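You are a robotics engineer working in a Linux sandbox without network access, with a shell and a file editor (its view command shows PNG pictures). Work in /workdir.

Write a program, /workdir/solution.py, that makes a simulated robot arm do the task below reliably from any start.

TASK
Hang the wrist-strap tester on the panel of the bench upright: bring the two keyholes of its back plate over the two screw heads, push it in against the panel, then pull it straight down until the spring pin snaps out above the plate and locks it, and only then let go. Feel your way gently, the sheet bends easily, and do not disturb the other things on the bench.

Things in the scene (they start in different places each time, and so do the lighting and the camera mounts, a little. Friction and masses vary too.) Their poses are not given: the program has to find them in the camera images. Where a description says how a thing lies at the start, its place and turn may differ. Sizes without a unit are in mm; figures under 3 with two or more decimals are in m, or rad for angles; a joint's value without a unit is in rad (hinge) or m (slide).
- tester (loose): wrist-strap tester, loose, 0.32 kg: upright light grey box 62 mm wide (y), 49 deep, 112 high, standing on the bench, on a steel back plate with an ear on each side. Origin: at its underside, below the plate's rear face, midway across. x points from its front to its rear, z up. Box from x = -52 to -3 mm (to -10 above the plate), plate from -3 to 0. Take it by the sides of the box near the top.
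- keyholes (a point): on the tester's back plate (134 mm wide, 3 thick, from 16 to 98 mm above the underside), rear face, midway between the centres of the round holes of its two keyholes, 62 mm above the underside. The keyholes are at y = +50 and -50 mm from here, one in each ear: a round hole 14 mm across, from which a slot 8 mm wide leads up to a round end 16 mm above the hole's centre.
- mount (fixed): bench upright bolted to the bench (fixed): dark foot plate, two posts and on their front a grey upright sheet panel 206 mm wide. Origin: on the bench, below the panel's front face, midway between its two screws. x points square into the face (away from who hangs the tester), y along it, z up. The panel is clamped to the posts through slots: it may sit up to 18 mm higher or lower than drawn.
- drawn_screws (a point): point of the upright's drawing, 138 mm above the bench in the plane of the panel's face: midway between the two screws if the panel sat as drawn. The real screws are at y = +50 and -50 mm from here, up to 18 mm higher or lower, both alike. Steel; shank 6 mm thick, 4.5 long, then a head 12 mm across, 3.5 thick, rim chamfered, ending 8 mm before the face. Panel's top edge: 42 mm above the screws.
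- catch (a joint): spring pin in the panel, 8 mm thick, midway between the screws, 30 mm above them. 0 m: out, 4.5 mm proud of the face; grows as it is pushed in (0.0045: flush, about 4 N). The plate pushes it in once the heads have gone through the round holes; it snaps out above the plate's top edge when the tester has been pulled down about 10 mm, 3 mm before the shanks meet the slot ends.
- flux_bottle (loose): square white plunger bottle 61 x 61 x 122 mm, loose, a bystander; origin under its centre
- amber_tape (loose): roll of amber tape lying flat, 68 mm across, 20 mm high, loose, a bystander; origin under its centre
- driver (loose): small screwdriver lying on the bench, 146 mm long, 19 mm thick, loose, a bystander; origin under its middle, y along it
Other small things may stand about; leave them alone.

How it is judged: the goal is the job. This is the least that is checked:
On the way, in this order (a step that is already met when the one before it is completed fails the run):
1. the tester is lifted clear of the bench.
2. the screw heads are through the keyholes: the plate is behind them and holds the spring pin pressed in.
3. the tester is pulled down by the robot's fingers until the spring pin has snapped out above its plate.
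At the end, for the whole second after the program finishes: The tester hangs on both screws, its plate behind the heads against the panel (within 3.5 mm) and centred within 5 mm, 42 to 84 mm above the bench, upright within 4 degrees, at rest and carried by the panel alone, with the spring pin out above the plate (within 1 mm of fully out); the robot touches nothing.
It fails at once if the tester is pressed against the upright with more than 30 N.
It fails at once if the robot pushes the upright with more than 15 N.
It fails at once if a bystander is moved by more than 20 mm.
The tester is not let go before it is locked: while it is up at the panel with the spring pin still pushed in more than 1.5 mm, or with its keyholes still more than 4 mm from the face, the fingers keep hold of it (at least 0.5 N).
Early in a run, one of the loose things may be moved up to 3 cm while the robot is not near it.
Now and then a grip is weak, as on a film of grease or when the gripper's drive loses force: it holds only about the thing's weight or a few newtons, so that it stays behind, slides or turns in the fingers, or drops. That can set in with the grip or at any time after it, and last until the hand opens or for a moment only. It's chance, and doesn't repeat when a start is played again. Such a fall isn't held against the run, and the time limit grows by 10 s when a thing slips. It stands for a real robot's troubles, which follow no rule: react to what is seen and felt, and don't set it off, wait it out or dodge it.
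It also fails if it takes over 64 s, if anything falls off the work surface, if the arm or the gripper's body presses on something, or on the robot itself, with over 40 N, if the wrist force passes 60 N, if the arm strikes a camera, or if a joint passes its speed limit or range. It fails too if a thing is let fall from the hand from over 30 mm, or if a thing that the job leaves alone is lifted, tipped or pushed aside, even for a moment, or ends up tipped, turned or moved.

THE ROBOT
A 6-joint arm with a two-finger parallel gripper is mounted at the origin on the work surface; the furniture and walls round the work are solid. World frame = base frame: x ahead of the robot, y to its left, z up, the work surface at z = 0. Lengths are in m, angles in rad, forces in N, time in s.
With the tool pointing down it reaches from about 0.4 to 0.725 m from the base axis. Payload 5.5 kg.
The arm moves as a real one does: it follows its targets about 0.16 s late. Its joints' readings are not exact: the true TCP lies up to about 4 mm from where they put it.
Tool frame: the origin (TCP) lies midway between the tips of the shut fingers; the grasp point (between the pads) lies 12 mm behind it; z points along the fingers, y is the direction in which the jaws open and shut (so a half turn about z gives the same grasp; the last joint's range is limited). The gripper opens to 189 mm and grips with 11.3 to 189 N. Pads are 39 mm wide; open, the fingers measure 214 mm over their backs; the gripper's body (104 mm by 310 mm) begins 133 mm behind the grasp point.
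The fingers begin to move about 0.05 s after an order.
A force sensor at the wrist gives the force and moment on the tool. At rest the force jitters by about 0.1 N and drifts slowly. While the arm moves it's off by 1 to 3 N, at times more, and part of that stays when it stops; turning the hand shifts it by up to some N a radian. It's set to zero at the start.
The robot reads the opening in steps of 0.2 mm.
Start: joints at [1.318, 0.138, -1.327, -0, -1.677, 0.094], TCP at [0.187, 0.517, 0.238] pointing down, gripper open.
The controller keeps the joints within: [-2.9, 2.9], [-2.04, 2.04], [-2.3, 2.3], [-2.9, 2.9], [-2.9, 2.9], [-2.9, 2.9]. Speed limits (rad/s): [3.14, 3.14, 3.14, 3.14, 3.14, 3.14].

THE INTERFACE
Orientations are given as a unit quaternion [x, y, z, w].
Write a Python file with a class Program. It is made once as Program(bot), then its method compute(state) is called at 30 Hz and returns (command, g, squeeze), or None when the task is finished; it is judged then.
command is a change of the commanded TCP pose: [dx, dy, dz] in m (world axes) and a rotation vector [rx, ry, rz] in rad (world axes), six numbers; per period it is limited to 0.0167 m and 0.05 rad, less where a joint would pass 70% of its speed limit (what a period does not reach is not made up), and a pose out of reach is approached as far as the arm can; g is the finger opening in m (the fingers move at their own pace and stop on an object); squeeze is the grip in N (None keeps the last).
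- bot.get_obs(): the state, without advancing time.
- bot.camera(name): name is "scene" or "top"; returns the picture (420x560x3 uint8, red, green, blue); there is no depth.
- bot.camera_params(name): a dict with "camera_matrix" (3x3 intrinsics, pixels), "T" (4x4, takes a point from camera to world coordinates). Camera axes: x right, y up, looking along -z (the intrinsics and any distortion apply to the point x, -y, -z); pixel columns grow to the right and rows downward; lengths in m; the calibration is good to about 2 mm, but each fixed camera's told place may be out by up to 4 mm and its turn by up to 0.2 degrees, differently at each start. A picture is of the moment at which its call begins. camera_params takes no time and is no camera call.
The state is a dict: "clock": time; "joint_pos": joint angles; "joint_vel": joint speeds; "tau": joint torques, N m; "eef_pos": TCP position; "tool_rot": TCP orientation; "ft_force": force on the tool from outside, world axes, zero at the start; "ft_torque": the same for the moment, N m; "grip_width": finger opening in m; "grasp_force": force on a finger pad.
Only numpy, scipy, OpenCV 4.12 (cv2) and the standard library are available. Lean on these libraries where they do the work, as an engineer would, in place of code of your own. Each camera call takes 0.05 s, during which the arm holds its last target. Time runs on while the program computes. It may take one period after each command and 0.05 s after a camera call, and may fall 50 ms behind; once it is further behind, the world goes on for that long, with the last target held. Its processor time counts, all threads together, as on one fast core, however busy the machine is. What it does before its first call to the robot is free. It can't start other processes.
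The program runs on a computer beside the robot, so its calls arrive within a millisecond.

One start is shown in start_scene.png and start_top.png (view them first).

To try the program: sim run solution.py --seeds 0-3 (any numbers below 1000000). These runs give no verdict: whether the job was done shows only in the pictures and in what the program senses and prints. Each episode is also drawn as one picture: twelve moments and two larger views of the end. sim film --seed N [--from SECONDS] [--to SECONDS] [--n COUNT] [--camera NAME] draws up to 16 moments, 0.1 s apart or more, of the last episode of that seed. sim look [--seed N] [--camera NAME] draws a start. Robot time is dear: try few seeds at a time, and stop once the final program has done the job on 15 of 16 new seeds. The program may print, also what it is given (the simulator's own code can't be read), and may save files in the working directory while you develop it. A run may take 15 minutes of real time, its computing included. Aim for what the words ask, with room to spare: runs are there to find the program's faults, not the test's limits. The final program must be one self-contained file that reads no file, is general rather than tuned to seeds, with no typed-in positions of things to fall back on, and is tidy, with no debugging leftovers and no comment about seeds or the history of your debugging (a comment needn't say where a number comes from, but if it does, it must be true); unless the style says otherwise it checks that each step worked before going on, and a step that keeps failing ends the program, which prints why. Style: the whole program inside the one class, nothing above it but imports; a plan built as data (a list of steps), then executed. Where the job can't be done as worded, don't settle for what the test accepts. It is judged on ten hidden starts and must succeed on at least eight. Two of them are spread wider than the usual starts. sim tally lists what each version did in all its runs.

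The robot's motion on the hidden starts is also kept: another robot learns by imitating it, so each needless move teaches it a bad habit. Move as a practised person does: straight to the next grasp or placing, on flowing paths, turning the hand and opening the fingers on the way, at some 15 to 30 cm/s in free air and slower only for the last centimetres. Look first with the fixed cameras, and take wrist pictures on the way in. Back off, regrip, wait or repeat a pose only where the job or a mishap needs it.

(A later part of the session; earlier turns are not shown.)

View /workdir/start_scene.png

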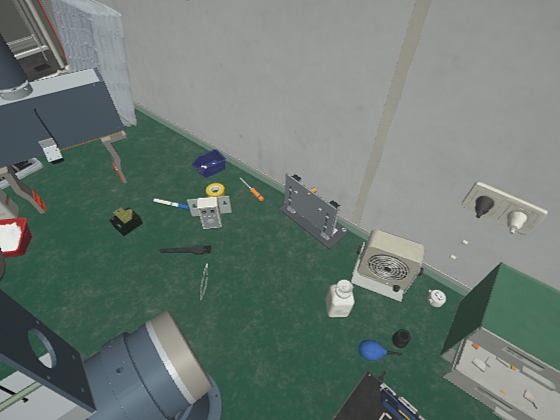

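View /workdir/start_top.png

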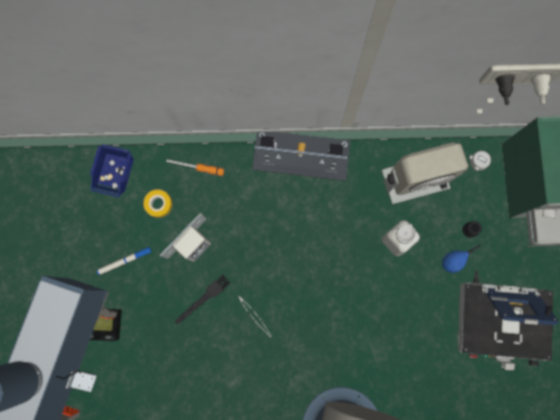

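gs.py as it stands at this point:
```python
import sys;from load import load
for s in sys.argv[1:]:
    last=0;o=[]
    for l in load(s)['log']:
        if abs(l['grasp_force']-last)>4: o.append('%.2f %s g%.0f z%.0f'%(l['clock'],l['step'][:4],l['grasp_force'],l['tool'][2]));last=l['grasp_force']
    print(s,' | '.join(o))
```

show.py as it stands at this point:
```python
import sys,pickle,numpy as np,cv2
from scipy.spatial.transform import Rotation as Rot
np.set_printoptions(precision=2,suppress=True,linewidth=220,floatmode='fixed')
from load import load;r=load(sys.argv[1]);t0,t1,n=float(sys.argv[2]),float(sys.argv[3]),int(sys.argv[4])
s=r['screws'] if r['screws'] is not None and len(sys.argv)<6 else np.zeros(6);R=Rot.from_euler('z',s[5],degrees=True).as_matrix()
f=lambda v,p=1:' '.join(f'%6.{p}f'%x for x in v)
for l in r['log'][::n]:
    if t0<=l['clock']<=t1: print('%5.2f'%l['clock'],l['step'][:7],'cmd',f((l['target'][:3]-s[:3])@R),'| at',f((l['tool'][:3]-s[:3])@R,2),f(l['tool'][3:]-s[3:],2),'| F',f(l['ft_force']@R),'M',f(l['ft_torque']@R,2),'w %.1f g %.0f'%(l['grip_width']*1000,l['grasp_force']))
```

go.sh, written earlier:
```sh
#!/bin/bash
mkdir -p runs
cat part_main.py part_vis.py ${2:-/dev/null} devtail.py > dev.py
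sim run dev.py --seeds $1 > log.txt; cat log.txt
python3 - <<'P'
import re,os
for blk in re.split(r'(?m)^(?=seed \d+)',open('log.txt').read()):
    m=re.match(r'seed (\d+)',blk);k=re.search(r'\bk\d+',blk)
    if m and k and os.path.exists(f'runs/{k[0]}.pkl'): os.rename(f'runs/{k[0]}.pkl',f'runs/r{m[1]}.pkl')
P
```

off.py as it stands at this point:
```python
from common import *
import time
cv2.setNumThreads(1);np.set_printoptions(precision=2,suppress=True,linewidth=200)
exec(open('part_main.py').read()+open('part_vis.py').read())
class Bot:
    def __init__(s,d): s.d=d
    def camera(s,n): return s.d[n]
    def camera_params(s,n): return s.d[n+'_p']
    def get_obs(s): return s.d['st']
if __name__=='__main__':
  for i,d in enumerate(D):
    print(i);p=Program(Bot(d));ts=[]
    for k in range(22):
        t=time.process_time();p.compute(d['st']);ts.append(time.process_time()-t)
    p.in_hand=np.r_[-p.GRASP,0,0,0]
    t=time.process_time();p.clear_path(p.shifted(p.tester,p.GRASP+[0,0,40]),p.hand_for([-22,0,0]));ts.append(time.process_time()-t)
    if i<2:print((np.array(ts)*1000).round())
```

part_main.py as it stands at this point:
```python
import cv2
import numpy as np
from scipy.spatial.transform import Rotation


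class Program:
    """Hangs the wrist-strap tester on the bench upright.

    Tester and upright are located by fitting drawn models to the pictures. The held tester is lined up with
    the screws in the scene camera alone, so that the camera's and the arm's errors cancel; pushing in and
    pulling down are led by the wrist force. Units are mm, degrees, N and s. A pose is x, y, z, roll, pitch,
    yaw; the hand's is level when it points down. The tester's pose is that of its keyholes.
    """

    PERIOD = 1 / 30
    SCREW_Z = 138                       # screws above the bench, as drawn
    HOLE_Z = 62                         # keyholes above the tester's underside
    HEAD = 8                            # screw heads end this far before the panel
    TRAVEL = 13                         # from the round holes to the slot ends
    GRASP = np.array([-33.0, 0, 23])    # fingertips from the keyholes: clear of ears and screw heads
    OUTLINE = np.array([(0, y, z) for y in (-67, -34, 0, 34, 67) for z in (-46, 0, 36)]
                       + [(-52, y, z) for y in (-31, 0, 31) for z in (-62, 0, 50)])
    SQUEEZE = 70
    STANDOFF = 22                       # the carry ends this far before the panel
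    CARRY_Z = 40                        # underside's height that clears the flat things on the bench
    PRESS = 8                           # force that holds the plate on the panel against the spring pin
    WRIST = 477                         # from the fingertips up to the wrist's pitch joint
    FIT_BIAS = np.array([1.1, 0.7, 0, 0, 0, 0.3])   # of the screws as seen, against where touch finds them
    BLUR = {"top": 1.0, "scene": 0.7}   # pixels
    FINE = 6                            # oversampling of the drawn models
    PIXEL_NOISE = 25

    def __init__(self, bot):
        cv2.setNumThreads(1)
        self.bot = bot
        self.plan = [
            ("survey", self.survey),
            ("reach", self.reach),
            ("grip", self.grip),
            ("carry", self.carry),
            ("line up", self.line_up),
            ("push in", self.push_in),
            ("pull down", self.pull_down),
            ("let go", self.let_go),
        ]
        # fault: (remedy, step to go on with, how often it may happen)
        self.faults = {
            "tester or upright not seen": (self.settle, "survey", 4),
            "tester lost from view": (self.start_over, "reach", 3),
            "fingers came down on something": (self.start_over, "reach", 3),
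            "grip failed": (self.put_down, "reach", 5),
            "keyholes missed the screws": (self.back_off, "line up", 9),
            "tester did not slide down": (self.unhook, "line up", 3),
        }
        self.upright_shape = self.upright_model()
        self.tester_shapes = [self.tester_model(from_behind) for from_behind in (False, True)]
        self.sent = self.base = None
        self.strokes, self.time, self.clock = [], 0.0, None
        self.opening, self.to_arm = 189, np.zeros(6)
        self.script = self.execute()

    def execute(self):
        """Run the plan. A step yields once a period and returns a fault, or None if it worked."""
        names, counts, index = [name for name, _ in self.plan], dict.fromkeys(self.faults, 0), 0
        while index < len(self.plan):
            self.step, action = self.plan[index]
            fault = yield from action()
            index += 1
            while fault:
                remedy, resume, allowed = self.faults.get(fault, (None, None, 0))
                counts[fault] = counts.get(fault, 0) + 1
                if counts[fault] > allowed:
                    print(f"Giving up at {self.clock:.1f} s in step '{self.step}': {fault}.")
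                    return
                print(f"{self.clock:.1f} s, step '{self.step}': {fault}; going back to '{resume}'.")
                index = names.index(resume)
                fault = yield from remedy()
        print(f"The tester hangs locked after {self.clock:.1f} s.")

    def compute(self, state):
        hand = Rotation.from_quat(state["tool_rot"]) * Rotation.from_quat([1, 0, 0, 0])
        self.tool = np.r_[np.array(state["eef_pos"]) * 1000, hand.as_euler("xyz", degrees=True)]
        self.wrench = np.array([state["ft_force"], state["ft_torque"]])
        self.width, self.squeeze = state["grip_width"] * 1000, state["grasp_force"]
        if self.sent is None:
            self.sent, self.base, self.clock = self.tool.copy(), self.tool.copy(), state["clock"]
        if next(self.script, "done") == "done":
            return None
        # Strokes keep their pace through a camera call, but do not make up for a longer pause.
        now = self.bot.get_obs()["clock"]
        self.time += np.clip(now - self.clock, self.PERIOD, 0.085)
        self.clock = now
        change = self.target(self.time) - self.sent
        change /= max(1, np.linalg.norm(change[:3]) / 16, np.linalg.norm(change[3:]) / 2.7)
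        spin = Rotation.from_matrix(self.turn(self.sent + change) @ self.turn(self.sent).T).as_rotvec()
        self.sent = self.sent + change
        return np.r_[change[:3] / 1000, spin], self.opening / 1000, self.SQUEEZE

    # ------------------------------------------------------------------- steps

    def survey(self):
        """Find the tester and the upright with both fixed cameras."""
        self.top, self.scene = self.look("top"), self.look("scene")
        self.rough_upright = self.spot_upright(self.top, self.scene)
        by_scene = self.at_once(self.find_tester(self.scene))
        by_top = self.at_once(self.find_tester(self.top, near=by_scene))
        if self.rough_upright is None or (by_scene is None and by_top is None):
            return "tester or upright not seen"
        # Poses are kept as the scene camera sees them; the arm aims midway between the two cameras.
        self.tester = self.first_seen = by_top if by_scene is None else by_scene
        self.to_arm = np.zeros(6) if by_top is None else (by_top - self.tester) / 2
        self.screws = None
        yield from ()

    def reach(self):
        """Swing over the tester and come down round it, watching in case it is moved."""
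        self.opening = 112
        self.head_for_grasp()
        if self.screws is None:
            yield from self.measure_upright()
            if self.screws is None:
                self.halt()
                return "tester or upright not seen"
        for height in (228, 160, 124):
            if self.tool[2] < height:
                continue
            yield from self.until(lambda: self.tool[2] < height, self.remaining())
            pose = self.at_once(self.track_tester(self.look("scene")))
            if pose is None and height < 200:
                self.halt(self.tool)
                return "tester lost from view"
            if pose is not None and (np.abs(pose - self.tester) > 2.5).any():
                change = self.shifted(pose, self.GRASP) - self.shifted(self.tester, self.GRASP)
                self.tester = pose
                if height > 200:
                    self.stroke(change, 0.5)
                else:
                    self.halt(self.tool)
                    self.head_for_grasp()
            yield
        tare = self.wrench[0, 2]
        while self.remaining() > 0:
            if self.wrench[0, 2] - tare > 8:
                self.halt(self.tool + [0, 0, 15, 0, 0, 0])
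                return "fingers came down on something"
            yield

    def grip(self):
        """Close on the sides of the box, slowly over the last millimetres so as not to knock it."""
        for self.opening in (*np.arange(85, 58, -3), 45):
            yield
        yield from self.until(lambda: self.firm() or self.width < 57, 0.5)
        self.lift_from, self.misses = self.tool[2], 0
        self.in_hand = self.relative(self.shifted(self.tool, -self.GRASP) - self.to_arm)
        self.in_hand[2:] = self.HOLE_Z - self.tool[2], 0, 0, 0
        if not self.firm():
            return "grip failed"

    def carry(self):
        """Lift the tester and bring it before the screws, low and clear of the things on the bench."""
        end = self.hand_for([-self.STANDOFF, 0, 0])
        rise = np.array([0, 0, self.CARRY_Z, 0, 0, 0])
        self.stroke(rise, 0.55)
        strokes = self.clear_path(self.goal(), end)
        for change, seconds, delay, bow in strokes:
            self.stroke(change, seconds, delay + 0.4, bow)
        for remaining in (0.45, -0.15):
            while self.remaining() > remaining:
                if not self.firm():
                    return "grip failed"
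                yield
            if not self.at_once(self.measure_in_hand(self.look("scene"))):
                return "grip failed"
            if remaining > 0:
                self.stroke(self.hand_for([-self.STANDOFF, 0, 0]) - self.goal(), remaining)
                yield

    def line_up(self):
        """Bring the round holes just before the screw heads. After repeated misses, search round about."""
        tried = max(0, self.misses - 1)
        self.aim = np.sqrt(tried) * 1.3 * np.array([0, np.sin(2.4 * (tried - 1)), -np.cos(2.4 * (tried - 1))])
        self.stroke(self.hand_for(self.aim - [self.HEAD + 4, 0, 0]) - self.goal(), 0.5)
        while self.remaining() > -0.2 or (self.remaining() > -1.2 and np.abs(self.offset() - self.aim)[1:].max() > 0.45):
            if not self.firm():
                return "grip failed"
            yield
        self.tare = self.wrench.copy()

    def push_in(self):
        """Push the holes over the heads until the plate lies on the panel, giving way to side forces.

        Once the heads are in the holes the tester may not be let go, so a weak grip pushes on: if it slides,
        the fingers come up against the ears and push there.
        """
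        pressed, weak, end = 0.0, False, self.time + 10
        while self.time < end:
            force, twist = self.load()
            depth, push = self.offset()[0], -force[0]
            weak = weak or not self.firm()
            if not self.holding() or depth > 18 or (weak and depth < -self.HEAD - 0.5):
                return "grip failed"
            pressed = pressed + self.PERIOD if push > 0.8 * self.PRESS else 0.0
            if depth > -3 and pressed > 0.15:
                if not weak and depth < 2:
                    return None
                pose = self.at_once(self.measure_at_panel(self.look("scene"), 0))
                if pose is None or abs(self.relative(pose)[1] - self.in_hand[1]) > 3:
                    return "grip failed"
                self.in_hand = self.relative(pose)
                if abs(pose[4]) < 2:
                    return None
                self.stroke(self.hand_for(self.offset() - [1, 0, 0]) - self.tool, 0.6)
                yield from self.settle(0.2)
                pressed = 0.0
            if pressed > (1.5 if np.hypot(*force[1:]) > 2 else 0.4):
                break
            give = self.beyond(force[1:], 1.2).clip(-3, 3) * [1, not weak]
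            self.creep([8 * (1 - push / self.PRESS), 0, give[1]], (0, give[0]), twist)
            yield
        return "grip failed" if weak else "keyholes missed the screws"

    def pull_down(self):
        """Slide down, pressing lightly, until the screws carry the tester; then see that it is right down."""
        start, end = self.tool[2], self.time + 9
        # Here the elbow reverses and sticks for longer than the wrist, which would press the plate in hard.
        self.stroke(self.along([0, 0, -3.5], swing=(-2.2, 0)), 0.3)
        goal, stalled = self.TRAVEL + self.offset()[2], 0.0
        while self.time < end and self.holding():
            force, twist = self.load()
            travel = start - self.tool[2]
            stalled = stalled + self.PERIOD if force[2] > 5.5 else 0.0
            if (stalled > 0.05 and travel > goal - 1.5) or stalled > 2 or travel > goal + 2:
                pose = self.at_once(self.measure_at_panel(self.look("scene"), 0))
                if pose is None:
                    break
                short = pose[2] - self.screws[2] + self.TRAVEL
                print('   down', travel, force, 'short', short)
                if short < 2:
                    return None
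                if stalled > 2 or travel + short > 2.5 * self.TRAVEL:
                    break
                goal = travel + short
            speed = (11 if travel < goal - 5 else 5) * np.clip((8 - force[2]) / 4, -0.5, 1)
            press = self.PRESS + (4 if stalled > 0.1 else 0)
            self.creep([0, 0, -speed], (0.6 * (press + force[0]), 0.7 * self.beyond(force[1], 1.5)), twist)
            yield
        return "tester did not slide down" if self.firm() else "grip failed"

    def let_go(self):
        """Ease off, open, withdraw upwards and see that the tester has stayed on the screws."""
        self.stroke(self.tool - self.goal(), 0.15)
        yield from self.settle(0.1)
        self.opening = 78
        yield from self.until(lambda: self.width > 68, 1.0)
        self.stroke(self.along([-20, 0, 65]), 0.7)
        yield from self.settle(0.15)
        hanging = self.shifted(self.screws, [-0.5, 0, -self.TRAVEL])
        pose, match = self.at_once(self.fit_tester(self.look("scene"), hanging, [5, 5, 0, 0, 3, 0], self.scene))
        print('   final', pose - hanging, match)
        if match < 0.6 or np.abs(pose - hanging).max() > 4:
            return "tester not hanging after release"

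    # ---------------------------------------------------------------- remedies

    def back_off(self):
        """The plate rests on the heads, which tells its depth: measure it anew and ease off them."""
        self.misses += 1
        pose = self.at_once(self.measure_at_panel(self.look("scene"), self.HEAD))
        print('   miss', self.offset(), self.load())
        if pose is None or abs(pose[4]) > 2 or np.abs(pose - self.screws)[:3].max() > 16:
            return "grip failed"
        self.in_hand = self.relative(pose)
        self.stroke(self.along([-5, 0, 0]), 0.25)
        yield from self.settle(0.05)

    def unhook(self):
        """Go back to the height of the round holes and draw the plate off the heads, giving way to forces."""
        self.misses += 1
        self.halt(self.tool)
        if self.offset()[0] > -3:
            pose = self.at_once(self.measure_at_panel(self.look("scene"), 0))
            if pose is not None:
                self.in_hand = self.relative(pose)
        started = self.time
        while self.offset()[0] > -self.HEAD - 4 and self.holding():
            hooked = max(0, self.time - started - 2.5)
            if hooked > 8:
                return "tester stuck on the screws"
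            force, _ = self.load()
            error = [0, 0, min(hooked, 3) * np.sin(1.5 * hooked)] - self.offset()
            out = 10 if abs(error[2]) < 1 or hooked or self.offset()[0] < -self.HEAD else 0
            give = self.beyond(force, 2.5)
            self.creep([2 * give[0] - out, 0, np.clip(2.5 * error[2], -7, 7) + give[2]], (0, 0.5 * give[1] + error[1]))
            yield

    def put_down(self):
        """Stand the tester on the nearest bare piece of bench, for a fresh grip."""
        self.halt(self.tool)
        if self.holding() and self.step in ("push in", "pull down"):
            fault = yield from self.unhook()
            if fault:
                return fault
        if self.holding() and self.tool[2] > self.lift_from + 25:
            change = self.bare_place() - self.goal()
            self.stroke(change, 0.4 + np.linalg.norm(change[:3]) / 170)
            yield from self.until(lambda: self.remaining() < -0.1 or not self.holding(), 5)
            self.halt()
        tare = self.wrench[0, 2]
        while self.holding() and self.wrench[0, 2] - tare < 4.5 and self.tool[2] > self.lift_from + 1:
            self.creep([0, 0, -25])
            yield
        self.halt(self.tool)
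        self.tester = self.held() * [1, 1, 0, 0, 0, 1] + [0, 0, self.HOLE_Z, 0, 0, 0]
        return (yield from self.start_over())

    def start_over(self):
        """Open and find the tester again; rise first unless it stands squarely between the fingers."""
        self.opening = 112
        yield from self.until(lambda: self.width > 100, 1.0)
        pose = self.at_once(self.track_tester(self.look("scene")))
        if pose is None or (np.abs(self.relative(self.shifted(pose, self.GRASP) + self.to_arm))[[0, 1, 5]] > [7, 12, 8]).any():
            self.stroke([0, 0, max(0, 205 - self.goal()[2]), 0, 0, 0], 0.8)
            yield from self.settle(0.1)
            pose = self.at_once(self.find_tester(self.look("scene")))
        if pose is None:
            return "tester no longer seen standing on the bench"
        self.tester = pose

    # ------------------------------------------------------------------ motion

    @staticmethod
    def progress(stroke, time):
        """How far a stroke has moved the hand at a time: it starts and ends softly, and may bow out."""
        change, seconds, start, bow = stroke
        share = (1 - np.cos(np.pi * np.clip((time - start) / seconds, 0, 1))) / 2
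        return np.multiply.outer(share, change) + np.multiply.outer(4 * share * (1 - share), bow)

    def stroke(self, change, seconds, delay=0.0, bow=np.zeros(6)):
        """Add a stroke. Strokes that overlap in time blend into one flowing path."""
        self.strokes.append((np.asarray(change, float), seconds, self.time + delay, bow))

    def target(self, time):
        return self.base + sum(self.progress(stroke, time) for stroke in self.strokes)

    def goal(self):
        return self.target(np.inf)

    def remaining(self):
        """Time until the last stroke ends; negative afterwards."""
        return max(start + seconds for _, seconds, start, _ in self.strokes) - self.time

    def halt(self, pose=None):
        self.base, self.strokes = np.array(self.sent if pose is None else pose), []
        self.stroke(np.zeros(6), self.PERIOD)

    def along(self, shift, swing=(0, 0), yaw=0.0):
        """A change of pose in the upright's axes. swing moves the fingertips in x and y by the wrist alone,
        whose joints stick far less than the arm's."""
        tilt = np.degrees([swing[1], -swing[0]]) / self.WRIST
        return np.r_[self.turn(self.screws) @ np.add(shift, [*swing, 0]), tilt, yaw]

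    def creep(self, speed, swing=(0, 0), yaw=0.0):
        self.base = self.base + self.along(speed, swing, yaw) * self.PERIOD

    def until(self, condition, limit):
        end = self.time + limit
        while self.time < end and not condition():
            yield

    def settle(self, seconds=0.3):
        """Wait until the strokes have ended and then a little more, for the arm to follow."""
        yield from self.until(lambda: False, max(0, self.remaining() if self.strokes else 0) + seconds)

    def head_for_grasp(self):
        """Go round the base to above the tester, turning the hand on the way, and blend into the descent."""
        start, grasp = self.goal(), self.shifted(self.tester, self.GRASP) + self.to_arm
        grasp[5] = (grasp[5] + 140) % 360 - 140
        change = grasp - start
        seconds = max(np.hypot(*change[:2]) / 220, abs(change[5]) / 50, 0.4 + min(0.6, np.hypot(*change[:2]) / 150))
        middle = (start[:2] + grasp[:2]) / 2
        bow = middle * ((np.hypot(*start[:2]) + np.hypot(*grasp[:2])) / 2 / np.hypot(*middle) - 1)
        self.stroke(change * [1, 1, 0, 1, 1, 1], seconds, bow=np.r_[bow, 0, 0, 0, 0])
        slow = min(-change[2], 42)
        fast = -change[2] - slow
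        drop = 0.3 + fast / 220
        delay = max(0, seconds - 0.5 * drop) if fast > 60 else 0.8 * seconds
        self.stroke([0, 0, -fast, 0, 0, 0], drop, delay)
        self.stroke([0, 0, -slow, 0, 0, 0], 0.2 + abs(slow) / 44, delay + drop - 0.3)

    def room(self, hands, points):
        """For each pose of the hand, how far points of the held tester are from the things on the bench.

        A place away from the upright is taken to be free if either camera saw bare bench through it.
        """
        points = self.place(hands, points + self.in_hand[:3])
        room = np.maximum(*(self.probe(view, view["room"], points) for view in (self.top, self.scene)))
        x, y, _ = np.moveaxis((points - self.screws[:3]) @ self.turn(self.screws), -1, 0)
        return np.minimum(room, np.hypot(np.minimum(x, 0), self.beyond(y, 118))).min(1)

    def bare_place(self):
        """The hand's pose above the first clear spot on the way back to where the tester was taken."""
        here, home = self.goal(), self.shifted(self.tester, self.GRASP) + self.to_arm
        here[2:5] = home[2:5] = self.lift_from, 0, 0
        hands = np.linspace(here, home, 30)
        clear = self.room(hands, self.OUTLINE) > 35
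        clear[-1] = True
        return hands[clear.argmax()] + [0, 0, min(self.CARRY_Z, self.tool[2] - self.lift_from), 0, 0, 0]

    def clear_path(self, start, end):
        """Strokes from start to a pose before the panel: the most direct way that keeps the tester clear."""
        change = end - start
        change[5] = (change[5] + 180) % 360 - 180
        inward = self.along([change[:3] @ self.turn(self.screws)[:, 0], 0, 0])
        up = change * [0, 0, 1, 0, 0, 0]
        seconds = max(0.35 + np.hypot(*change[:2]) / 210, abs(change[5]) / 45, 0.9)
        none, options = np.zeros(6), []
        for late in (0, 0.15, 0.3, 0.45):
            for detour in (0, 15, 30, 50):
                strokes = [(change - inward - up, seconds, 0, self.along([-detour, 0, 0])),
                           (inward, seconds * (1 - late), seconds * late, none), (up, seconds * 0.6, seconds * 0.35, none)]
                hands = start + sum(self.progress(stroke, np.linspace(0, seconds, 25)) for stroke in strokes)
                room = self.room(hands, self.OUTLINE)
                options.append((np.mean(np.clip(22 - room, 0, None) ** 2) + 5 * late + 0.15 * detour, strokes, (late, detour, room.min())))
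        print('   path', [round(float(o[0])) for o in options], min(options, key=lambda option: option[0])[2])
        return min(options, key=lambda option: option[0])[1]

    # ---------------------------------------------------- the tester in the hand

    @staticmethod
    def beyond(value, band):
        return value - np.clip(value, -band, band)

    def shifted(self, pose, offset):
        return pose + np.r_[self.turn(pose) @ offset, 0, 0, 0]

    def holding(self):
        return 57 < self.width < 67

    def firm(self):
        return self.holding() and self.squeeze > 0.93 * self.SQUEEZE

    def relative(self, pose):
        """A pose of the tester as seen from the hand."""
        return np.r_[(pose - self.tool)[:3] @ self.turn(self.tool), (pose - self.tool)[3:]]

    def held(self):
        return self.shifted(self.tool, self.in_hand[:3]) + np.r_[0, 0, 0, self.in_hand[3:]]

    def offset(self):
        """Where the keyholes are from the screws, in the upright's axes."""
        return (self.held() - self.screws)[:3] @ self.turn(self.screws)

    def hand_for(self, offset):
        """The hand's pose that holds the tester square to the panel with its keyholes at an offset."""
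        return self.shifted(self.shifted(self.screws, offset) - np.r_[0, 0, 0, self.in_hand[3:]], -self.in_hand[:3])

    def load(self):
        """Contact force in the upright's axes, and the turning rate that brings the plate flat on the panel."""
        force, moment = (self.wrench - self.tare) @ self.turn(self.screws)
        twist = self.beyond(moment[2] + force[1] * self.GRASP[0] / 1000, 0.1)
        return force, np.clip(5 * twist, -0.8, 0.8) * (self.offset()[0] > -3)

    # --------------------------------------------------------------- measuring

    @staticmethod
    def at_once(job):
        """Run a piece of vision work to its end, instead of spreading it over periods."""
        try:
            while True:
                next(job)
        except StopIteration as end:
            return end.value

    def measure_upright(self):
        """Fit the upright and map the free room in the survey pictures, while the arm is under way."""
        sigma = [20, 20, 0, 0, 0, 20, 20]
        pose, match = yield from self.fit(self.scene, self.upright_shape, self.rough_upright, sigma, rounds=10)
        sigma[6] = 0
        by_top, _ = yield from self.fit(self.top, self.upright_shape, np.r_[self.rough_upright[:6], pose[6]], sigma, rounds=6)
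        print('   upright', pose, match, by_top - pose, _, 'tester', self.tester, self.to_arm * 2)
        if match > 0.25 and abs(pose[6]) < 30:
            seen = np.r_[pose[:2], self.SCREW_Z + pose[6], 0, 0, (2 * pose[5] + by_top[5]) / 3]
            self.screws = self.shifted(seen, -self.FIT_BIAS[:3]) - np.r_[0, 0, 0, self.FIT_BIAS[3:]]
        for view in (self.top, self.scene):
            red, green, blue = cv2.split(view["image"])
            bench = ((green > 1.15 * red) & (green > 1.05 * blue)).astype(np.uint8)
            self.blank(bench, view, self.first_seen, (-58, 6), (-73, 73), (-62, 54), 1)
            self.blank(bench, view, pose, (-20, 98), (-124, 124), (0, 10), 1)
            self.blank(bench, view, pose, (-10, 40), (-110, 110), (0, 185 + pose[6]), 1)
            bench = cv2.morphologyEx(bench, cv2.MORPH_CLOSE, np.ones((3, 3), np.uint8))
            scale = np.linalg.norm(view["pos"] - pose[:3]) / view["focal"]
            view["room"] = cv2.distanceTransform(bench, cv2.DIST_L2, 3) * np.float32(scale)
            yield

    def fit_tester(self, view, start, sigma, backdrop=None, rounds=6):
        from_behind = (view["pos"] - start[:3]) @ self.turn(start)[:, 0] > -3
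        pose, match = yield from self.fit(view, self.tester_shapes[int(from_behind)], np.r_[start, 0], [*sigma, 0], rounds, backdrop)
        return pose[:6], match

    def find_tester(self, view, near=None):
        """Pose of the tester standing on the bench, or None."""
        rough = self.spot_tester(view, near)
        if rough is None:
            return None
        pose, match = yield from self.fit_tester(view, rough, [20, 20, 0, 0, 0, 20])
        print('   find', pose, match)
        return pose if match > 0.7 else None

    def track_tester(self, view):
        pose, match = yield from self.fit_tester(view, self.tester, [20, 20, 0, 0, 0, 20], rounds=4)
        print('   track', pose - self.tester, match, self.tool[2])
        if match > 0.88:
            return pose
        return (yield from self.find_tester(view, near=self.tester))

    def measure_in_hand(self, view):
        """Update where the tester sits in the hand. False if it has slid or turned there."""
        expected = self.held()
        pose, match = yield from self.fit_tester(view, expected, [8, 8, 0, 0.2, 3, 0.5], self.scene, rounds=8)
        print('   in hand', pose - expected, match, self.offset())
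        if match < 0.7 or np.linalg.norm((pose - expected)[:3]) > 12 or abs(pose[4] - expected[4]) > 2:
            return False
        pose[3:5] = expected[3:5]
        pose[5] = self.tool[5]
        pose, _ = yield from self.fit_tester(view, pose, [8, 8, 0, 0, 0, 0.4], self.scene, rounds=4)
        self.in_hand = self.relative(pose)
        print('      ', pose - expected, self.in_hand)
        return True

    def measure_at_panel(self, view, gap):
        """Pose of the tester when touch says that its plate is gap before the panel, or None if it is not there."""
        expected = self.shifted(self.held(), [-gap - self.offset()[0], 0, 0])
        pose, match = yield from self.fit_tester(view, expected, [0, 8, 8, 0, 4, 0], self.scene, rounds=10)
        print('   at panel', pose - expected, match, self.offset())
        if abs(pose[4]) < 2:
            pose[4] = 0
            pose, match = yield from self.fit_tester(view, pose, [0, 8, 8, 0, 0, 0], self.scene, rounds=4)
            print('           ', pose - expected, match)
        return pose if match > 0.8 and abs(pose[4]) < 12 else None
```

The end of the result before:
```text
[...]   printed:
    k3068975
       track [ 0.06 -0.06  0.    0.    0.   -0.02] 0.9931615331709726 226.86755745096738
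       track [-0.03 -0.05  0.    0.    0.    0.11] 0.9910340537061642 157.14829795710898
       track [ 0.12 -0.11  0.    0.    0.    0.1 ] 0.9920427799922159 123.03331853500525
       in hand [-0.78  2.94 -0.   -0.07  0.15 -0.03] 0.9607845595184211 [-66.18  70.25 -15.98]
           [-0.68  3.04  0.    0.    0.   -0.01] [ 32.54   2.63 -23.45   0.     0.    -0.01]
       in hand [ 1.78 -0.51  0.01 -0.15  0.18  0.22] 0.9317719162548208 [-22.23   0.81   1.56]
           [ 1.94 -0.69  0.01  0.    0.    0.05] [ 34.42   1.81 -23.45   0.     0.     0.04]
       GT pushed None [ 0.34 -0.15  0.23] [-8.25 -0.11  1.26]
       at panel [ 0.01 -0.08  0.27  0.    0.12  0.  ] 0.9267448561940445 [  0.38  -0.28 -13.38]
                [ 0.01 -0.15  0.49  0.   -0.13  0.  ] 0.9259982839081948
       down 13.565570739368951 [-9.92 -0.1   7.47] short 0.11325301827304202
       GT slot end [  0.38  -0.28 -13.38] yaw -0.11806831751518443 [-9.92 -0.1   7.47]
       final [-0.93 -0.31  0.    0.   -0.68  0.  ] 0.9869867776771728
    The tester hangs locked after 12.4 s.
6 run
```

```bash
cd /workdir; python3 - <<'E'
s=open('part_main.py').read()
i=s.index('        for height in (228, 160, 124):');j=s.index('    def grip(self)')
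s=s[:i]+'''        looks, tare = [height for height in (228, 160, 124, 90) if height < self.tool[2]], None
        while self.remaining() > 0:
            if tare is None and self.tool[2] < 135:
                tare = self.wrench[0, 2]
            if tare is not None and self.wrench[0, 2] - tare > 8:
                self.halt(self.tool + [0, 0, 15, 0, 0, 0])
                return "fingers came down on something"
            if looks and self.tool[2] < looks[0]:
                height = looks.pop(0)
                pose = self.at_once(self.track_tester(self.look("scene")))
                moved = pose is None or (np.abs(pose - self.tester) > 2.5).any()
                if moved and height < 200:
                    self.halt(self.tool)
                    if pose is None or height < 112:
                        return "tester moved or lost from view"
                    self.tester = pose
                    self.head_for_grasp()
                elif moved and pose is not None:
                    self.stroke(self.shifted(pose, self.GRASP) - self.shifted(self.tester, self.GRASP), 0.5)
                    self.tester = pose
            yield

'''+s[j:]
s=s.replace('"tester lost from view": ','"tester moved or lost from view": ').replace("[1.1, 0.7, 0, 0, 0, 0.3]","[1.3, 0.9, 0, 0, 0, 0.3]")
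open('part_main.py','w').write(s)
E
cat devprobe.py > inj1.py; cat >> inj1.py <<'E'
_B1 = Program
class Program(_B1):
    n=0; m=0
    def firm(self):
        if self.step=='carry' and self.n==0 and self.remaining()<0.8: self.n=1; return False
        if self.step=='line up' and self.n==1: self.n=2; return False
        return _B1.firm(self)
    def line_up(self):
        if self.n==2 and self.m==0: self.m=1; self.in_hand[1:3]+=[2.5,-3]
        return (yield from _B1.line_up(self))
    def pull_down(self):
        g=_B1.pull_down(self)
        if self.m==1:
            self.m=2
            while self.offset()[2]>-5: next(g); yield
            return "tester did not slide down"
        return (yield from g)
E
./go.sh 12,15 inj1.py | grep -v '   find\|path\|upright\|drawn'
```

```text
seed 12: ran (29.27 s)
  peaks (forces smoothed over 0.04 s; joint_speed as a share of its limit): {'wrist_N': 22.04, 'joint_speed': 0.23}
  printed:
    k3110810
       track [-3.45  1.69  0.    0.    0.   -1.29] 0.5244028190690888 226.97198400883585
       track [-0.01 -0.03  0.    0.    0.   -0.03] 0.9951291553865711 156.0096661745915
       track [-0.05 -0.05  0.    0.    0.    0.01] 0.9946605724855092 121.72549252877981
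       track [-0.06 -0.25  0.    0.    0.   -0.17] 0.9949182084672565 89.753356780741
    5.3 s, step 'carry': grip failed; going back to 'reach'.
       track [-0.62  2.13  0.    0.    0.    0.2 ] 0.9883444870374245 85.10044775130768
    9.1 s, step 'carry': grip failed; going back to 'reach'.
       track [-2.62  1.57  0.    0.    0.   -0.34] 0.9370683531939445 87.01569205590235
       in hand [-2.18  3.26 -0.01 -0.13 -0.64  0.44] 0.9872904592944085 [-81.49 -53.18 -43.09]
           [-2.76  3.06 -0.01  0.    0.    0.56] [ 29.3    0.63 -23.49   0.     0.     0.56]
       in hand [-0.39  0.34 -0.    0.09 -0.43 -0.04] 0.9643538116548735 [-22.62   0.01   0.75]
           [-0.94  0.09 -0.    0.    0.   -0.11] [ 28.36   0.54 -23.49   0.     0.     0.44]
    12.0 s, step 'line up': grip failed; going back to 'reach'.
       track [ 0.59 -0.57  0.    0.    0.   -0.55] 0.9957213234996976 85.1729564695161
       in hand [ 1.55  3.05  0.01 -0.02 -0.72  0.35] 0.9826914487065491 [-32.64  -9.52 -47.29]
           [0.93 2.84 0.   0.   0.   0.4 ] [ 33.15   0.55 -23.45   0.     0.     0.4 ]
       in hand [ 0.38  0.22  0.    0.08 -0.63 -0.06] 0.9626260804244022 [-21.88   0.01  -0.02]
           [-0.31  0.13 -0.    0.    0.    0.08] [ 32.82   0.63 -23.45   0.     0.     0.48]
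       GT pushed None [-0.85  1.68 -1.11] [-12.54  -1.33   2.22]
    20.9 s, step 'pull down': tester did not slide down; going back to 'line up'.
       at panel [-0.37 -2.13  3.55  0.   -0.92  0.  ] 0.9559721709667346 [-0.6   2.91 -5.05]
                [-0.35 -2.01  2.27  0.    0.01  0.  ] 0.9561079928006294
       GT pushed None [-0.32 -0.26  0.27] [-8.37  0.87  1.66]
       at panel [ 0.01  0.04  0.73  0.   -0.64  0.  ] 0.9539145393926337 [ -0.04  -0.18 -11.98]
                [ 0.03  0.15 -0.03  0.   -0.06  0.  ] 0.9543727722046635
       down 12.241853115351432 [-10.29   0.12   9.91] short 0.9920101206521394
       GT slot end [ -0.04  -0.18 -11.98] yaw 0.3660440632558277 [-10.29   0.12   9.91]
       final [ 0.85  0.28  0.    0.   -1.84  0.  ] 0.981315646900023
    The tester hangs locked after 27.9 s.
seed 15: ran (36.11 s, 0.11 s of it while the program computed)
  peaks (forces smoothed over 0.04 s; joint_speed as a share of its limit): {'wrist_N': 15.16, 'joint_speed': 0.31}
  printed:
    k3075518
       track [0.14 0.09 0.   0.   0.   0.04] 0.9909212646628734 227.04789799052492
       track [ 0.19  0.35  0.    0.    0.   -0.13] 0.9858568504257035 157.28634238533326
       track [ 0.25  0.14  0.    0.    0.   -0.3 ] 0.9887380377296107 123.05644267771876
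       track [ 0.23  0.44  0.    0.    0.   -0.12] 0.9825278081117522 89.05102594822282
    5.2 s, step 'carry': grip failed; going back to 'reach'.
       track [ 0.75  2.57  0.    0.    0.   -0.21] 0.9862724003424609 85.01708802650518
    9.0 s, step 'carry': grip failed; going back to 'reach'.
       track [-0.23  3.17  0.    0.    0.    0.54] 0.9931899761684095 89.41131088355276
    10.6 s, step 'carry': grip failed; going back to 'reach'.
       track [-1.93  0.87  0.    0.    0.   -0.89] 0.9533340129381409 87.45792734919276
       in hand [-3.    5.15 -0.01  0.09 -0.89 -0.05] 0.944439025255897 [-55.49  79.55 -40.28]
           [-3.91  4.92 -0.01  0.    0.    0.14] [ 27.29   1.72 -24.12   0.     0.     0.14]
       in hand [ 2.42 -1.74  0.01  0.04 -0.7  -0.33] 0.9273107201581878 [-22.23   1.68   1.11]
           [ 1.82 -1.77  0.01  0.    0.   -0.01] [ 29.09  -0.07 -24.12   0.     0.     0.12]
    13.5 s, step 'line up': grip failed; going back to 'reach'.
       track [ 0.31 -0.88  0.    0.    0.   -0.53] 0.9922386721849713 85.78171925476448
       in hand [ 1.42  3.89  0.01  0.01 -1.09  0.11] 0.9585926474842058 [-31.41  25.9  -45.27]
           [0.52 3.33 0.   0.   0.   0.09] [ 31.68   0.34 -23.45   0.     0.     0.09]
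       in hand [ 1.31 -0.11  0.    0.09 -0.89  0.08] 0.9315628911209394 [-21.87   0.5   -0.03]
           [ 0.58 -0.31  0.    0.    0.    0.34] [ 32.25   0.02 -23.45   0.     0.     0.43]
       GT pushed keyholes missed the screws [-8.53  0.06  0.08] [-8.02  0.28  1.61]
    20.7 s, step 'push in': keyholes missed the screws; going back to 'line up'.
       at panel [ 0.04 -2.19  2.94  0.   -0.91  0.  ] 0.9182461389103084 [-8.53  0.06  0.08]
                [ 0.04 -2.13  2.04  0.   -0.14  0.  ] 0.9191789657978888
       miss [-8.53  0.06  0.08] (array([-8.02,  0.28,  1.61]), np.float64(0.0))
       GT pushed None [-0.64 -0.81  1.1 ] [-8.    0.39  1.04]
    25.7 s, step 'pull down': tester did not slide down; going back to 'line up'.
       at panel [-0.    0.12  0.24  0.   -0.51  0.  ] 0.9184644200509821 [-0.21 -0.58 -5.28]
                [-0.    0.08 -0.23  0.   -0.05  0.  ] 0.9195596512469594
       GT pushed None [-0.46  0.39 -0.45] [-8.24  0.3   2.22]
       at panel [ 0.01 -0.16  1.25  0.   -1.    0.  ] 0.9192057641718664 [ -0.05   0.58 -11.81]
                [ 0.   -0.09  0.19  0.   -0.07  0.  ] 0.9177027349202334
       down 11.356197264642589 [-9.61  0.61  7.95] short 1.378527216499407
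       GT slot end [ -0.05   0.58 -11.81] yaw 0.48181021658809486 [-9.61  0.61  7.95]
       final [ 1.06  1.39  0.    0.   -1.92  0.  ] 0.9771469919409003
    The tester hangs locked after 34.7 s.
2 run
```

```bash
cd /workdir; python3 gs.py 12 15; python3 show.py 12 5.2 9.8 3 | cut -c1-150; echo;  python3 show.py 15 8.7 10.9 2 | cut -c1-150
```

```text
12 4.67 carr g70 z86 | 7.67 carr g0 z85 | 8.88 carr g70 z85 | 9.08 carr g61 z86 | 9.15 carr g0 z87 | 10.37 carr g70 z85 | 14.67 line g0 z85 | 15.88 carr g70 z85 | 27.02 let  g0 z164
15 3.44 carr g70 z85 | 7.64 carr g0 z85 | 8.86 carr g70 z85 | 9.06 carr g53 z87 | 9.09 carr g47 z88 | 9.19 carr g0 z89 | 10.41 carr g70 z88 | 10.61 carr g33 z87 | 10.64 carr g23 z87 | 10.68 carr g0 z87 | 11.89 carr g70 z86 | 16.26 line g0 z86 | 17.48 carr g70 z85 | 33.86 let  g0 z163
 5.20 carry cmd -157.2 -104.2  -27.0 | at -164.26 -110.24 -37.73   0.02   0.16  14.06 | F   -1.2   -0.2   -2.5 M  -0.14   0.11   0.02 w 61.7 g 70
 5.30 carry cmd -148.2  -94.9  -27.0 | at -160.50 -107.45 -29.47  -0.01  -0.11  13.70 | F   -1.8   -0.7   -1.4 M  -0.21   0.22   0.01 w 61.7 g 70
 5.40 carry cmd -156.3 -103.6  -26.8 | at -153.79 -101.11 -26.25  -0.01  -0.23  12.91 | F   -0.5    0.9   -2.4 M  -0.05   0.11   0.00 w 61.7 g 70
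 5.50 carry cmd -156.3 -103.6  -26.8 | at -151.73 -99.02 -25.64  -0.01  -0.27  12.76 | F   -0.5    2.3   -6.2 M   0.25   0.16   0.01 w 61.7 g 70
 5.60 carry cmd -156.3 -103.6  -26.8 | at -151.05 -100.05 -23.50  -0.04  -0.54  13.16 | F   -0.3    0.3   -2.9 M  -0.04   0.09   0.01 w 61.7 g 70
 5.70 carry cmd -156.3 -103.6  -26.8 | at -152.80 -101.27 -24.06  -0.03  -0.42  13.27 | F   -0.1    0.5   -4.4 M  -0.07   0.11   0.01 w 61.7 g 70
 5.80 carry cmd -156.3 -103.6  -26.8 | at -154.26 -102.13 -24.98  -0.01  -0.25  13.27 | F   -0.3    0.6   -3.8 M  -0.05   0.08   0.01 w 61.7 g 70
 5.90 carry cmd -156.3 -103.6  -28.5 | at -155.09 -102.69 -25.55  -0.01  -0.16  13.25 | F   -0.2    0.5   -4.2 M  -0.03   0.07   0.00 w 61.7 g 70
 6.00 carry cmd -156.3 -103.6  -31.0 | at -156.05 -103.12 -26.45   0.00  -0.05  13.23 | F    0.2    0.5   -3.4 M  -0.02   0.00   0.00 w 61.7 g 70
 6.10 carry cmd -156.3 -103.6  -33.5 | at -157.80 -103.55 -28.28   0.02   0.13  13.22 | F   -0.9    0.7   -3.1 M  -0.05   0.21  -0.00 w 61.7 g 70
 6.20 carry cmd -156.3 -103.6  -36.0 | at -157.22 -103.55 -30.40   0.01   0.03  13.22 | F   -0.3    0.6   -3.4 M  -0.02   0.01   0.01 w 61.7 g 70
 6.30 carry cmd -156.3 -103.6  -38.5 | at -156.58 -103.49 -32.52   0.00  -0.08  13.21 | F   -0.4    0.6   -3.8 M  -0.02   0.05   0.01 w 61.7 g 70
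 6.40 carry cmd -156.3 -103.6  -41.0 | at -156.16 -103.44 -34.72  -0.01  -0.15  13.21 | F    0.1    0.4   -3.5 M  -0.02   0.06   0.00 w 61.7 g 70
 6.50 carry cmd -156.3 -103.6  -43.5 | at -156.11 -103.43 -37.54  -0.00  -0.14  13.22 | F   -0.5    0.4   -3.7 M  -0.02   0.05   0.00 w 61.7 g 70
 6.60 carry cmd -156.3 -103.6  -46.0 | at -156.16 -103.44 -40.44  -0.00  -0.10  13.22 | F   -0.2    0.6   -3.8 M  -0.02   0.06   0.00 w 61.7 g 70
 6.70 carry cmd -156.3 -103.6  -48.5 | at -156.20 -103.45 -43.23   0.00  -0.07  13.22 | F   -0.3    0.5   -3.4 M  -0.02   0.04  -0.00 w 61.7 g 70
 6.80 carry cmd -156.3 -103.6  -51.0 | at -156.22 -103.44 -45.89   0.00  -0.06  13.22 | F    0.0    1.0   -3.3 M  -0.01   0.05   0.00 w 61.7 g 70
 6.90 carry cmd -156.3 -103.6  -53.5 | at -156.22 -103.44 -48.48   0.00  -0.05  13.22 | F   -0.2    0.9   -3.6 M  -0.02   0.05   0.01 w 61.7 g 70
 7.00 carry cmd -156.3 -103.6  -56.0 | at -156.22 -103.45 -51.02   0.00  -0.05  13.22 | F   -0.0    0.9   -3.5 M  -0.03   0.05   0.00 w 61.7 g 70
 7.10 carry cmd -156.3 -103.6  -58.5 | at -156.22 -103.45 -53.54   0.00  -0.05  13.22 | F   -0.2    0.7   -3.3 M  -0.02   0.05   0.00 w 61.7 g 70
 7.20 carry cmd -156.3 -103.6  -61.0 | at -156.21 -103.45 -56.05   0.00  -0.05  13.22 | F   -0.4    0.5   -3.3 M  -0.02   0.05   0.00 w 61.7 g 70
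 7.30 carry cmd -156.3 -103.6  -63.5 | at -156.21 -103.45 -58.56   0.00  -0.05  13.22 | F   -0.3    0.4   -3.7 M  -0.02   0.04   0.02 w 61.7 g 70
 7.40 carry cmd -156.3 -103.6  -66.0 | at -156.21 -103.45 -61.06   0.00  -0.05  13.22 | F   -0.1    0.7   -3.2 M  -0.01   0.04   0.01 w 61.7 g 70
 7.50 carry cmd -156.3 -103.6  -68.5 | at -156.21 -103.45 -63.56   0.00  -0.05  13.22 | F   -0.2    0.5   -3.5 M  -0.02   0.04   0.01 w 61.7 g 70
 7.60 carry cmd -156.2 -103.4  -66.1 | at -156.20 -103.44 -66.06   0.00  -0.05  13.22 | F   -0.0    0.4   -3.2 M  -0.02   0.05   0.00 w 61.7 g 70
 7.70 carry cmd -156.2 -103.4  -66.1 | at -155.98 -103.42 -66.93   0.00  -0.08  13.22 | F    0.5    0.4   -0.5 M   0.00  -0.01   0.02 w 68.3 g 0
 7.80 carry cmd -156.2 -103.4  -66.1 | at -155.96 -103.42 -66.92  -0.00  -0.08  13.22 | F   -0.1    0.3    0.3 M  -0.01   0.00   0.02 w 94.4 g 0
 7.95 reach cmd -156.5 -102.9  -66.1 | at -155.97 -103.42 -66.92  -0.00  -0.08  13.22 | F   -0.1    0.4   -0.0 M  -0.01   0.01   0.00 w 111.2 g 0
 8.05 reach cmd -156.8 -102.2  -66.1 | at -155.96 -103.42 -66.92  -0.00  -0.08  13.22 | F    0.0    0.4    0.3 M  -0.00   0.01   0.00 w 111.9 g 0
 8.15 reach cmd -157.1 -101.7  -66.1 | at -156.15 -103.45 -66.92   0.00  -0.06  13.22 | F   -0.0    0.5    0.2 M  -0.00  -0.02   0.01 w 112.0 g 0
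 8.25 reach cmd -157.2 -101.6  -66.6 | at -156.75 -103.16 -66.77   0.01   0.00  13.27 | F   -0.1    0.6    0.1 M  -0.02   0.04   0.02 w 112.0 g 0
 8.35 reach cmd -157.2 -101.6  -67.0 | at -156.72 -102.50 -66.37   0.00  -0.03  13.27 | F   -0.1    0.5    0.2 M  -0.00   0.00   0.01 w 112.0 g 0
 8.45 reach cmd -157.2 -101.6  -67.0 | at -156.63 -101.99 -66.15   0.00  -0.06  13.30 | F    0.1    0.8    0.1 M   0.00   0.00   0.01 w 112.0 g 0
 8.55 grip cmd -157.2 -101.6  -67.0 | at -156.58 -101.67 -66.01  -0.00  -0.08  13.32 | F   -0.4    0.8    0.1 M  -0.02   0.00  -0.00 w 110.8 g 0
 8.65 grip cmd -157.2 -101.6  -67.0 | at -156.73 -101.49 -66.08   0.00  -0.07  13.34 | F   -0.2    0.7    0.0 M  -0.03   0.01  -0.01 w 88.9 g 0
 8.75 grip cmd -157.2 -101.6  -67.0 | at -157.23 -101.46 -66.48   0.00  -0.02  13.34 | F   -0.1    0.9   -0.2 M  -0.03   0.02   0.00 w 72.4 g 0
 8.85 grip cmd -157.2 -101.6  -67.0 | at -157.30 -101.47 -66.53   0.00  -0.02  13.34 | F    1.4   -3.8    0.6 M  -0.73  -0.24  -0.02 w 62.2 g 0
 8.95 carry cmd -157.2 -101.6  -63.8 | at -157.32 -101.39 -66.54   0.00  -0.02  13.35 | F   -0.4    0.6    2.0 M   0.12   0.05   0.00 w 61.7 g 70
 9.05 carry cmd -157.2 -101.6  -55.3 | at -157.48 -101.40 -66.30   0.01  -0.02  13.35 | F    1.5    1.2   -4.3 M   0.02  -0.22   0.01 w 61.7 g 70
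 9.15 carry cmd -158.4 -101.5  -66.0 | at -161.27 -102.00 -65.13   0.04   0.37  13.35 | F   -1.7   -0.6    2.1 M  -0.10   0.25   0.02 w 62.9 g 0
 9.25 carry cmd -158.4 -101.5  -66.0 | at -161.44 -102.01 -65.01   0.04   0.38  13.35 | F   -0.5    0.3   -0.2 M  -0.00   0.05   0.02 w 84.8 g 0
 9.40 reach cmd -158.9 -101.3  -66.0 | at -159.41 -101.70 -65.01   0.02   0.13  13.33 | F    0.1    0.6    0.2 M  -0.01  -0.03   0.01 w 110.5 g 0
 9.50 reach cmd -159.9 -100.9  -66.0 | at -158.76 -101.34 -65.02   0.01   0.05  13.32 | F    0.1    0.6    0.4 M  -0.01  -0.01   0.00 w 111.9 g 0
 9.60 reach cmd -160.9 -100.5  -66.0 | at -158.12 -100.80 -64.38   0.00  -0.08  13.23 | F   -0.1    0.5   -0.3 M  -0.02   0.01   0.00 w 112.0 g 0
 9.70 reach cmd -161.3 -100.3  -66.3 | at -158.09 -100.24 -63.77  -0.01  -0.20  13.10 | F    0.4    0.6    0.2 M  -0.00  -0.02   0.01 w 112.0 g 0
 9.80 reach cmd -161.3 -100.3  -66.9 | at -159.49 -100.02 -64.43  -0.01  -0.16  13.00 | F   -0.3    0.4   -0.0 M  -0.00   0.03   0.01 w 112.0 g 0

 8.72 grip cmd -116.6  143.1  -65.0 | at -117.35 142.84 -64.76  -0.06   0.04  -4.50 | F    0.4   -0.7    0.2 M   0.03   0.01  -0.03 w 72.4 g 0
 8.79 grip cmd -116.6  143.1  -65.0 | at -117.31 142.84 -64.71  -0.06   0.04  -4.50 | F   -0.9   -4.3    1.6 M  -0.76   0.26  -0.06 w 65.6 g 1
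 8.86 carry cmd -116.6  143.1  -64.7 | at -117.30 142.88 -64.72  -0.05   0.04  -4.49 | F    0.1   -1.4    0.6 M   0.16   0.07  -0.02 w 61.7 g 70
 8.93 carry cmd -116.6  143.1  -61.9 | at -117.30 142.88 -64.72  -0.05   0.04  -4.49 | F    0.1   -1.0    0.4 M   0.13   0.05  -0.02 w 61.7 g 70
 8.99 carry cmd -116.6  143.1  -56.6 | at -117.03 143.02 -64.46  -0.04   0.01  -4.49 | F   -0.6   -1.5   -3.6 M  -0.03   0.18  -0.03 w 61.7 g 70
 9.06 carry cmd -115.8  143.6  -63.9 | at -115.82 143.62 -63.06   0.03  -0.10  -4.49 | F    1.6   -0.6   -4.1 M   0.12  -0.10  -0.02 w 61.9 g 53
 9.12 carry cmd -115.8  143.6  -60.7 | at -115.84 143.60 -60.71  -0.01  -0.05  -4.49 | F    0.3   -1.1    1.0 M  -0.01   0.12  -0.02 w 61.9 g 46
 9.19 carry cmd -115.8  143.6  -60.7 | at -115.84 143.61 -60.62  -0.01  -0.04  -4.51 | F    0.8   -2.2    1.9 M  -0.10  -0.04  -0.02 w 62.9 g 0
 9.26 carry cmd -115.8  143.6  -60.7 | at -115.92 143.75 -60.64  -0.01  -0.04  -4.51 | F   -0.0   -1.3   -0.4 M   0.03   0.09  -0.02 w 76.0 g 0
 9.32 carry cmd -115.8  143.6  -60.7 | at -115.93 143.84 -60.63  -0.01  -0.04  -4.50 | F    0.7   -1.0    0.3 M   0.06  -0.02  -0.02 w 94.4 g 0
 9.44 reach cmd -115.9  144.1  -60.7 | at -115.95 143.88 -60.63  -0.01  -0.04  -4.50 | F    0.6   -1.0   -0.1 M   0.04   0.02  -0.03 w 110.5 g 0
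 9.51 reach cmd -115.9  144.8  -60.7 | at -115.98 143.95 -60.63  -0.01  -0.04  -4.49 | F    0.1   -1.2    0.1 M   0.02   0.01  -0.03 w 111.7 g 0
 9.57 reach cmd -116.0  145.5  -60.7 | at -116.06 144.18 -60.63  -0.01  -0.04  -4.46 | F    0.3   -1.1    0.1 M   0.02   0.01  -0.03 w 111.9 g 0
 9.64 reach cmd -116.0  146.1  -60.7 | at -116.20 144.55 -60.64  -0.01  -0.04  -4.42 | F    0.2   -1.2    0.3 M   0.03   0.02  -0.03 w 112.0 g 0
 9.71 reach cmd -116.0  146.4  -61.0 | at -116.09 145.16 -60.37   0.01  -0.07  -4.32 | F    0.4   -0.9   -0.2 M   0.03   0.01  -0.03 w 112.0 g 0
 9.78 reach cmd -116.0  146.5  -62.1 | at -115.74 145.88 -59.87   0.04  -0.12  -4.16 | F    0.5   -0.9    0.5 M   0.05  -0.01  -0.02 w 112.0 g 0
 9.84 reach cmd -116.0  146.5  -63.6 | at -115.69 146.32 -59.69   0.05  -0.14  -4.04 | F    0.2   -0.6    0.3 M   0.04   0.01  -0.03 w 112.0 g 0
 9.91 reach cmd -116.0  146.5  -64.7 | at -115.87 146.46 -59.99   0.03  -0.11  -3.97 | F    0.4   -0.7    0.5 M   0.04   0.01  -0.03 w 112.0 g 0
 9.97 reach cmd -116.0  146.5  -65.0 | at -115.62 146.68 -60.54   0.03  -0.11  -3.93 | F    0.1   -0.8    0.3 M   0.02   0.05  -0.03 w 112.0 g 0
10.04 grip cmd -116.0  146.5  -65.0 | at -114.62 147.22 -61.06   0.08  -0.20  -3.91 | F    0.8   -0.5    0.3 M   0.04  -0.01  -0.03 w 112.0 g 0
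10.11 grip cmd -116.0  146.5  -65.0 | at -113.98 147.54 -61.44   0.11  -0.25  -3.90 | F    0.4   -0.8    0.4 M   0.03   0.00  -0.03 w 105.6 g 0
10.18 grip cmd -116.0  146.5  -65.0 | at -113.66 147.71 -61.67   0.13  -0.27  -3.89 | F    0.4   -0.5    0.2 M   0.01   0.01  -0.04 w 88.9 g 0
10.24 grip cmd -116.0  146.5  -65.0 | at -113.49 147.79 -61.81   0.14  -0.28  -3.88 | F    0.4   -0.5    0.4 M   0.02   0.01  -0.02 w 76.5 g 0
10.31 grip cmd -116.0  146.5  -65.0 | at -113.41 147.78 -61.91   0.13  -0.29  -3.88 | F    2.0   -6.0    3.0 M  -0.92  -0.22  -0.04 w 68.9 g 0
10.38 grip cmd -116.0  146.5  -65.0 | at -113.99 147.51 -62.49   0.10  -0.24  -3.88 | F    0.5   -4.2    1.5 M  -0.56   0.01  -0.05 w 62.2 g 0
10.44 carry cmd -116.0  146.5  -63.6 | at -114.01 147.52 -62.52   0.10  -0.24  -3.87 | F   -1.3   -0.9   15.5 M  -0.17   0.34  -0.03 w 61.7 g 70
10.51 carry cmd -116.0  146.5  -59.5 | at -114.00 147.52 -62.52   0.10  -0.24  -3.87 | F   -0.6   -1.1   15.4 M  -0.20   0.30  -0.04 w 61.7 g 70
10.57 carry cmd -116.0  146.5  -53.3 | at -114.00 147.51 -62.52   0.10  -0.24  -3.87 | F   -0.5   -1.3   15.6 M  -0.20   0.30  -0.03 w 61.7 g 70
10.64 carry cmd -114.1  147.5  -62.6 | at -115.03 147.03 -62.58   0.04  -0.12  -3.87 | F    2.9    0.4   -0.7 M   0.20  -0.44  -0.01 w 61.9 g 23
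10.71 carry cmd -114.1  147.5  -62.6 | at -116.52 146.28 -62.58  -0.06   0.06  -3.87 | F    1.6   -0.6    0.2 M   0.12  -0.14  -0.02 w 68.5 g 0
10.78 carry cmd -114.1  147.5  -62.6 | at -116.58 146.39 -62.59  -0.07   0.06  -3.86 | F    0.3   -1.0   -0.1 M   0.06   0.01  -0.01 w 85.0 g 0
10.84 reach cmd -114.3  147.6  -62.6 | at -116.14 146.72 -62.58  -0.03   0.00  -3.85 | F    0.5   -0.7    0.7 M   0.04   0.00  -0.02 w 103.0 g 0
```

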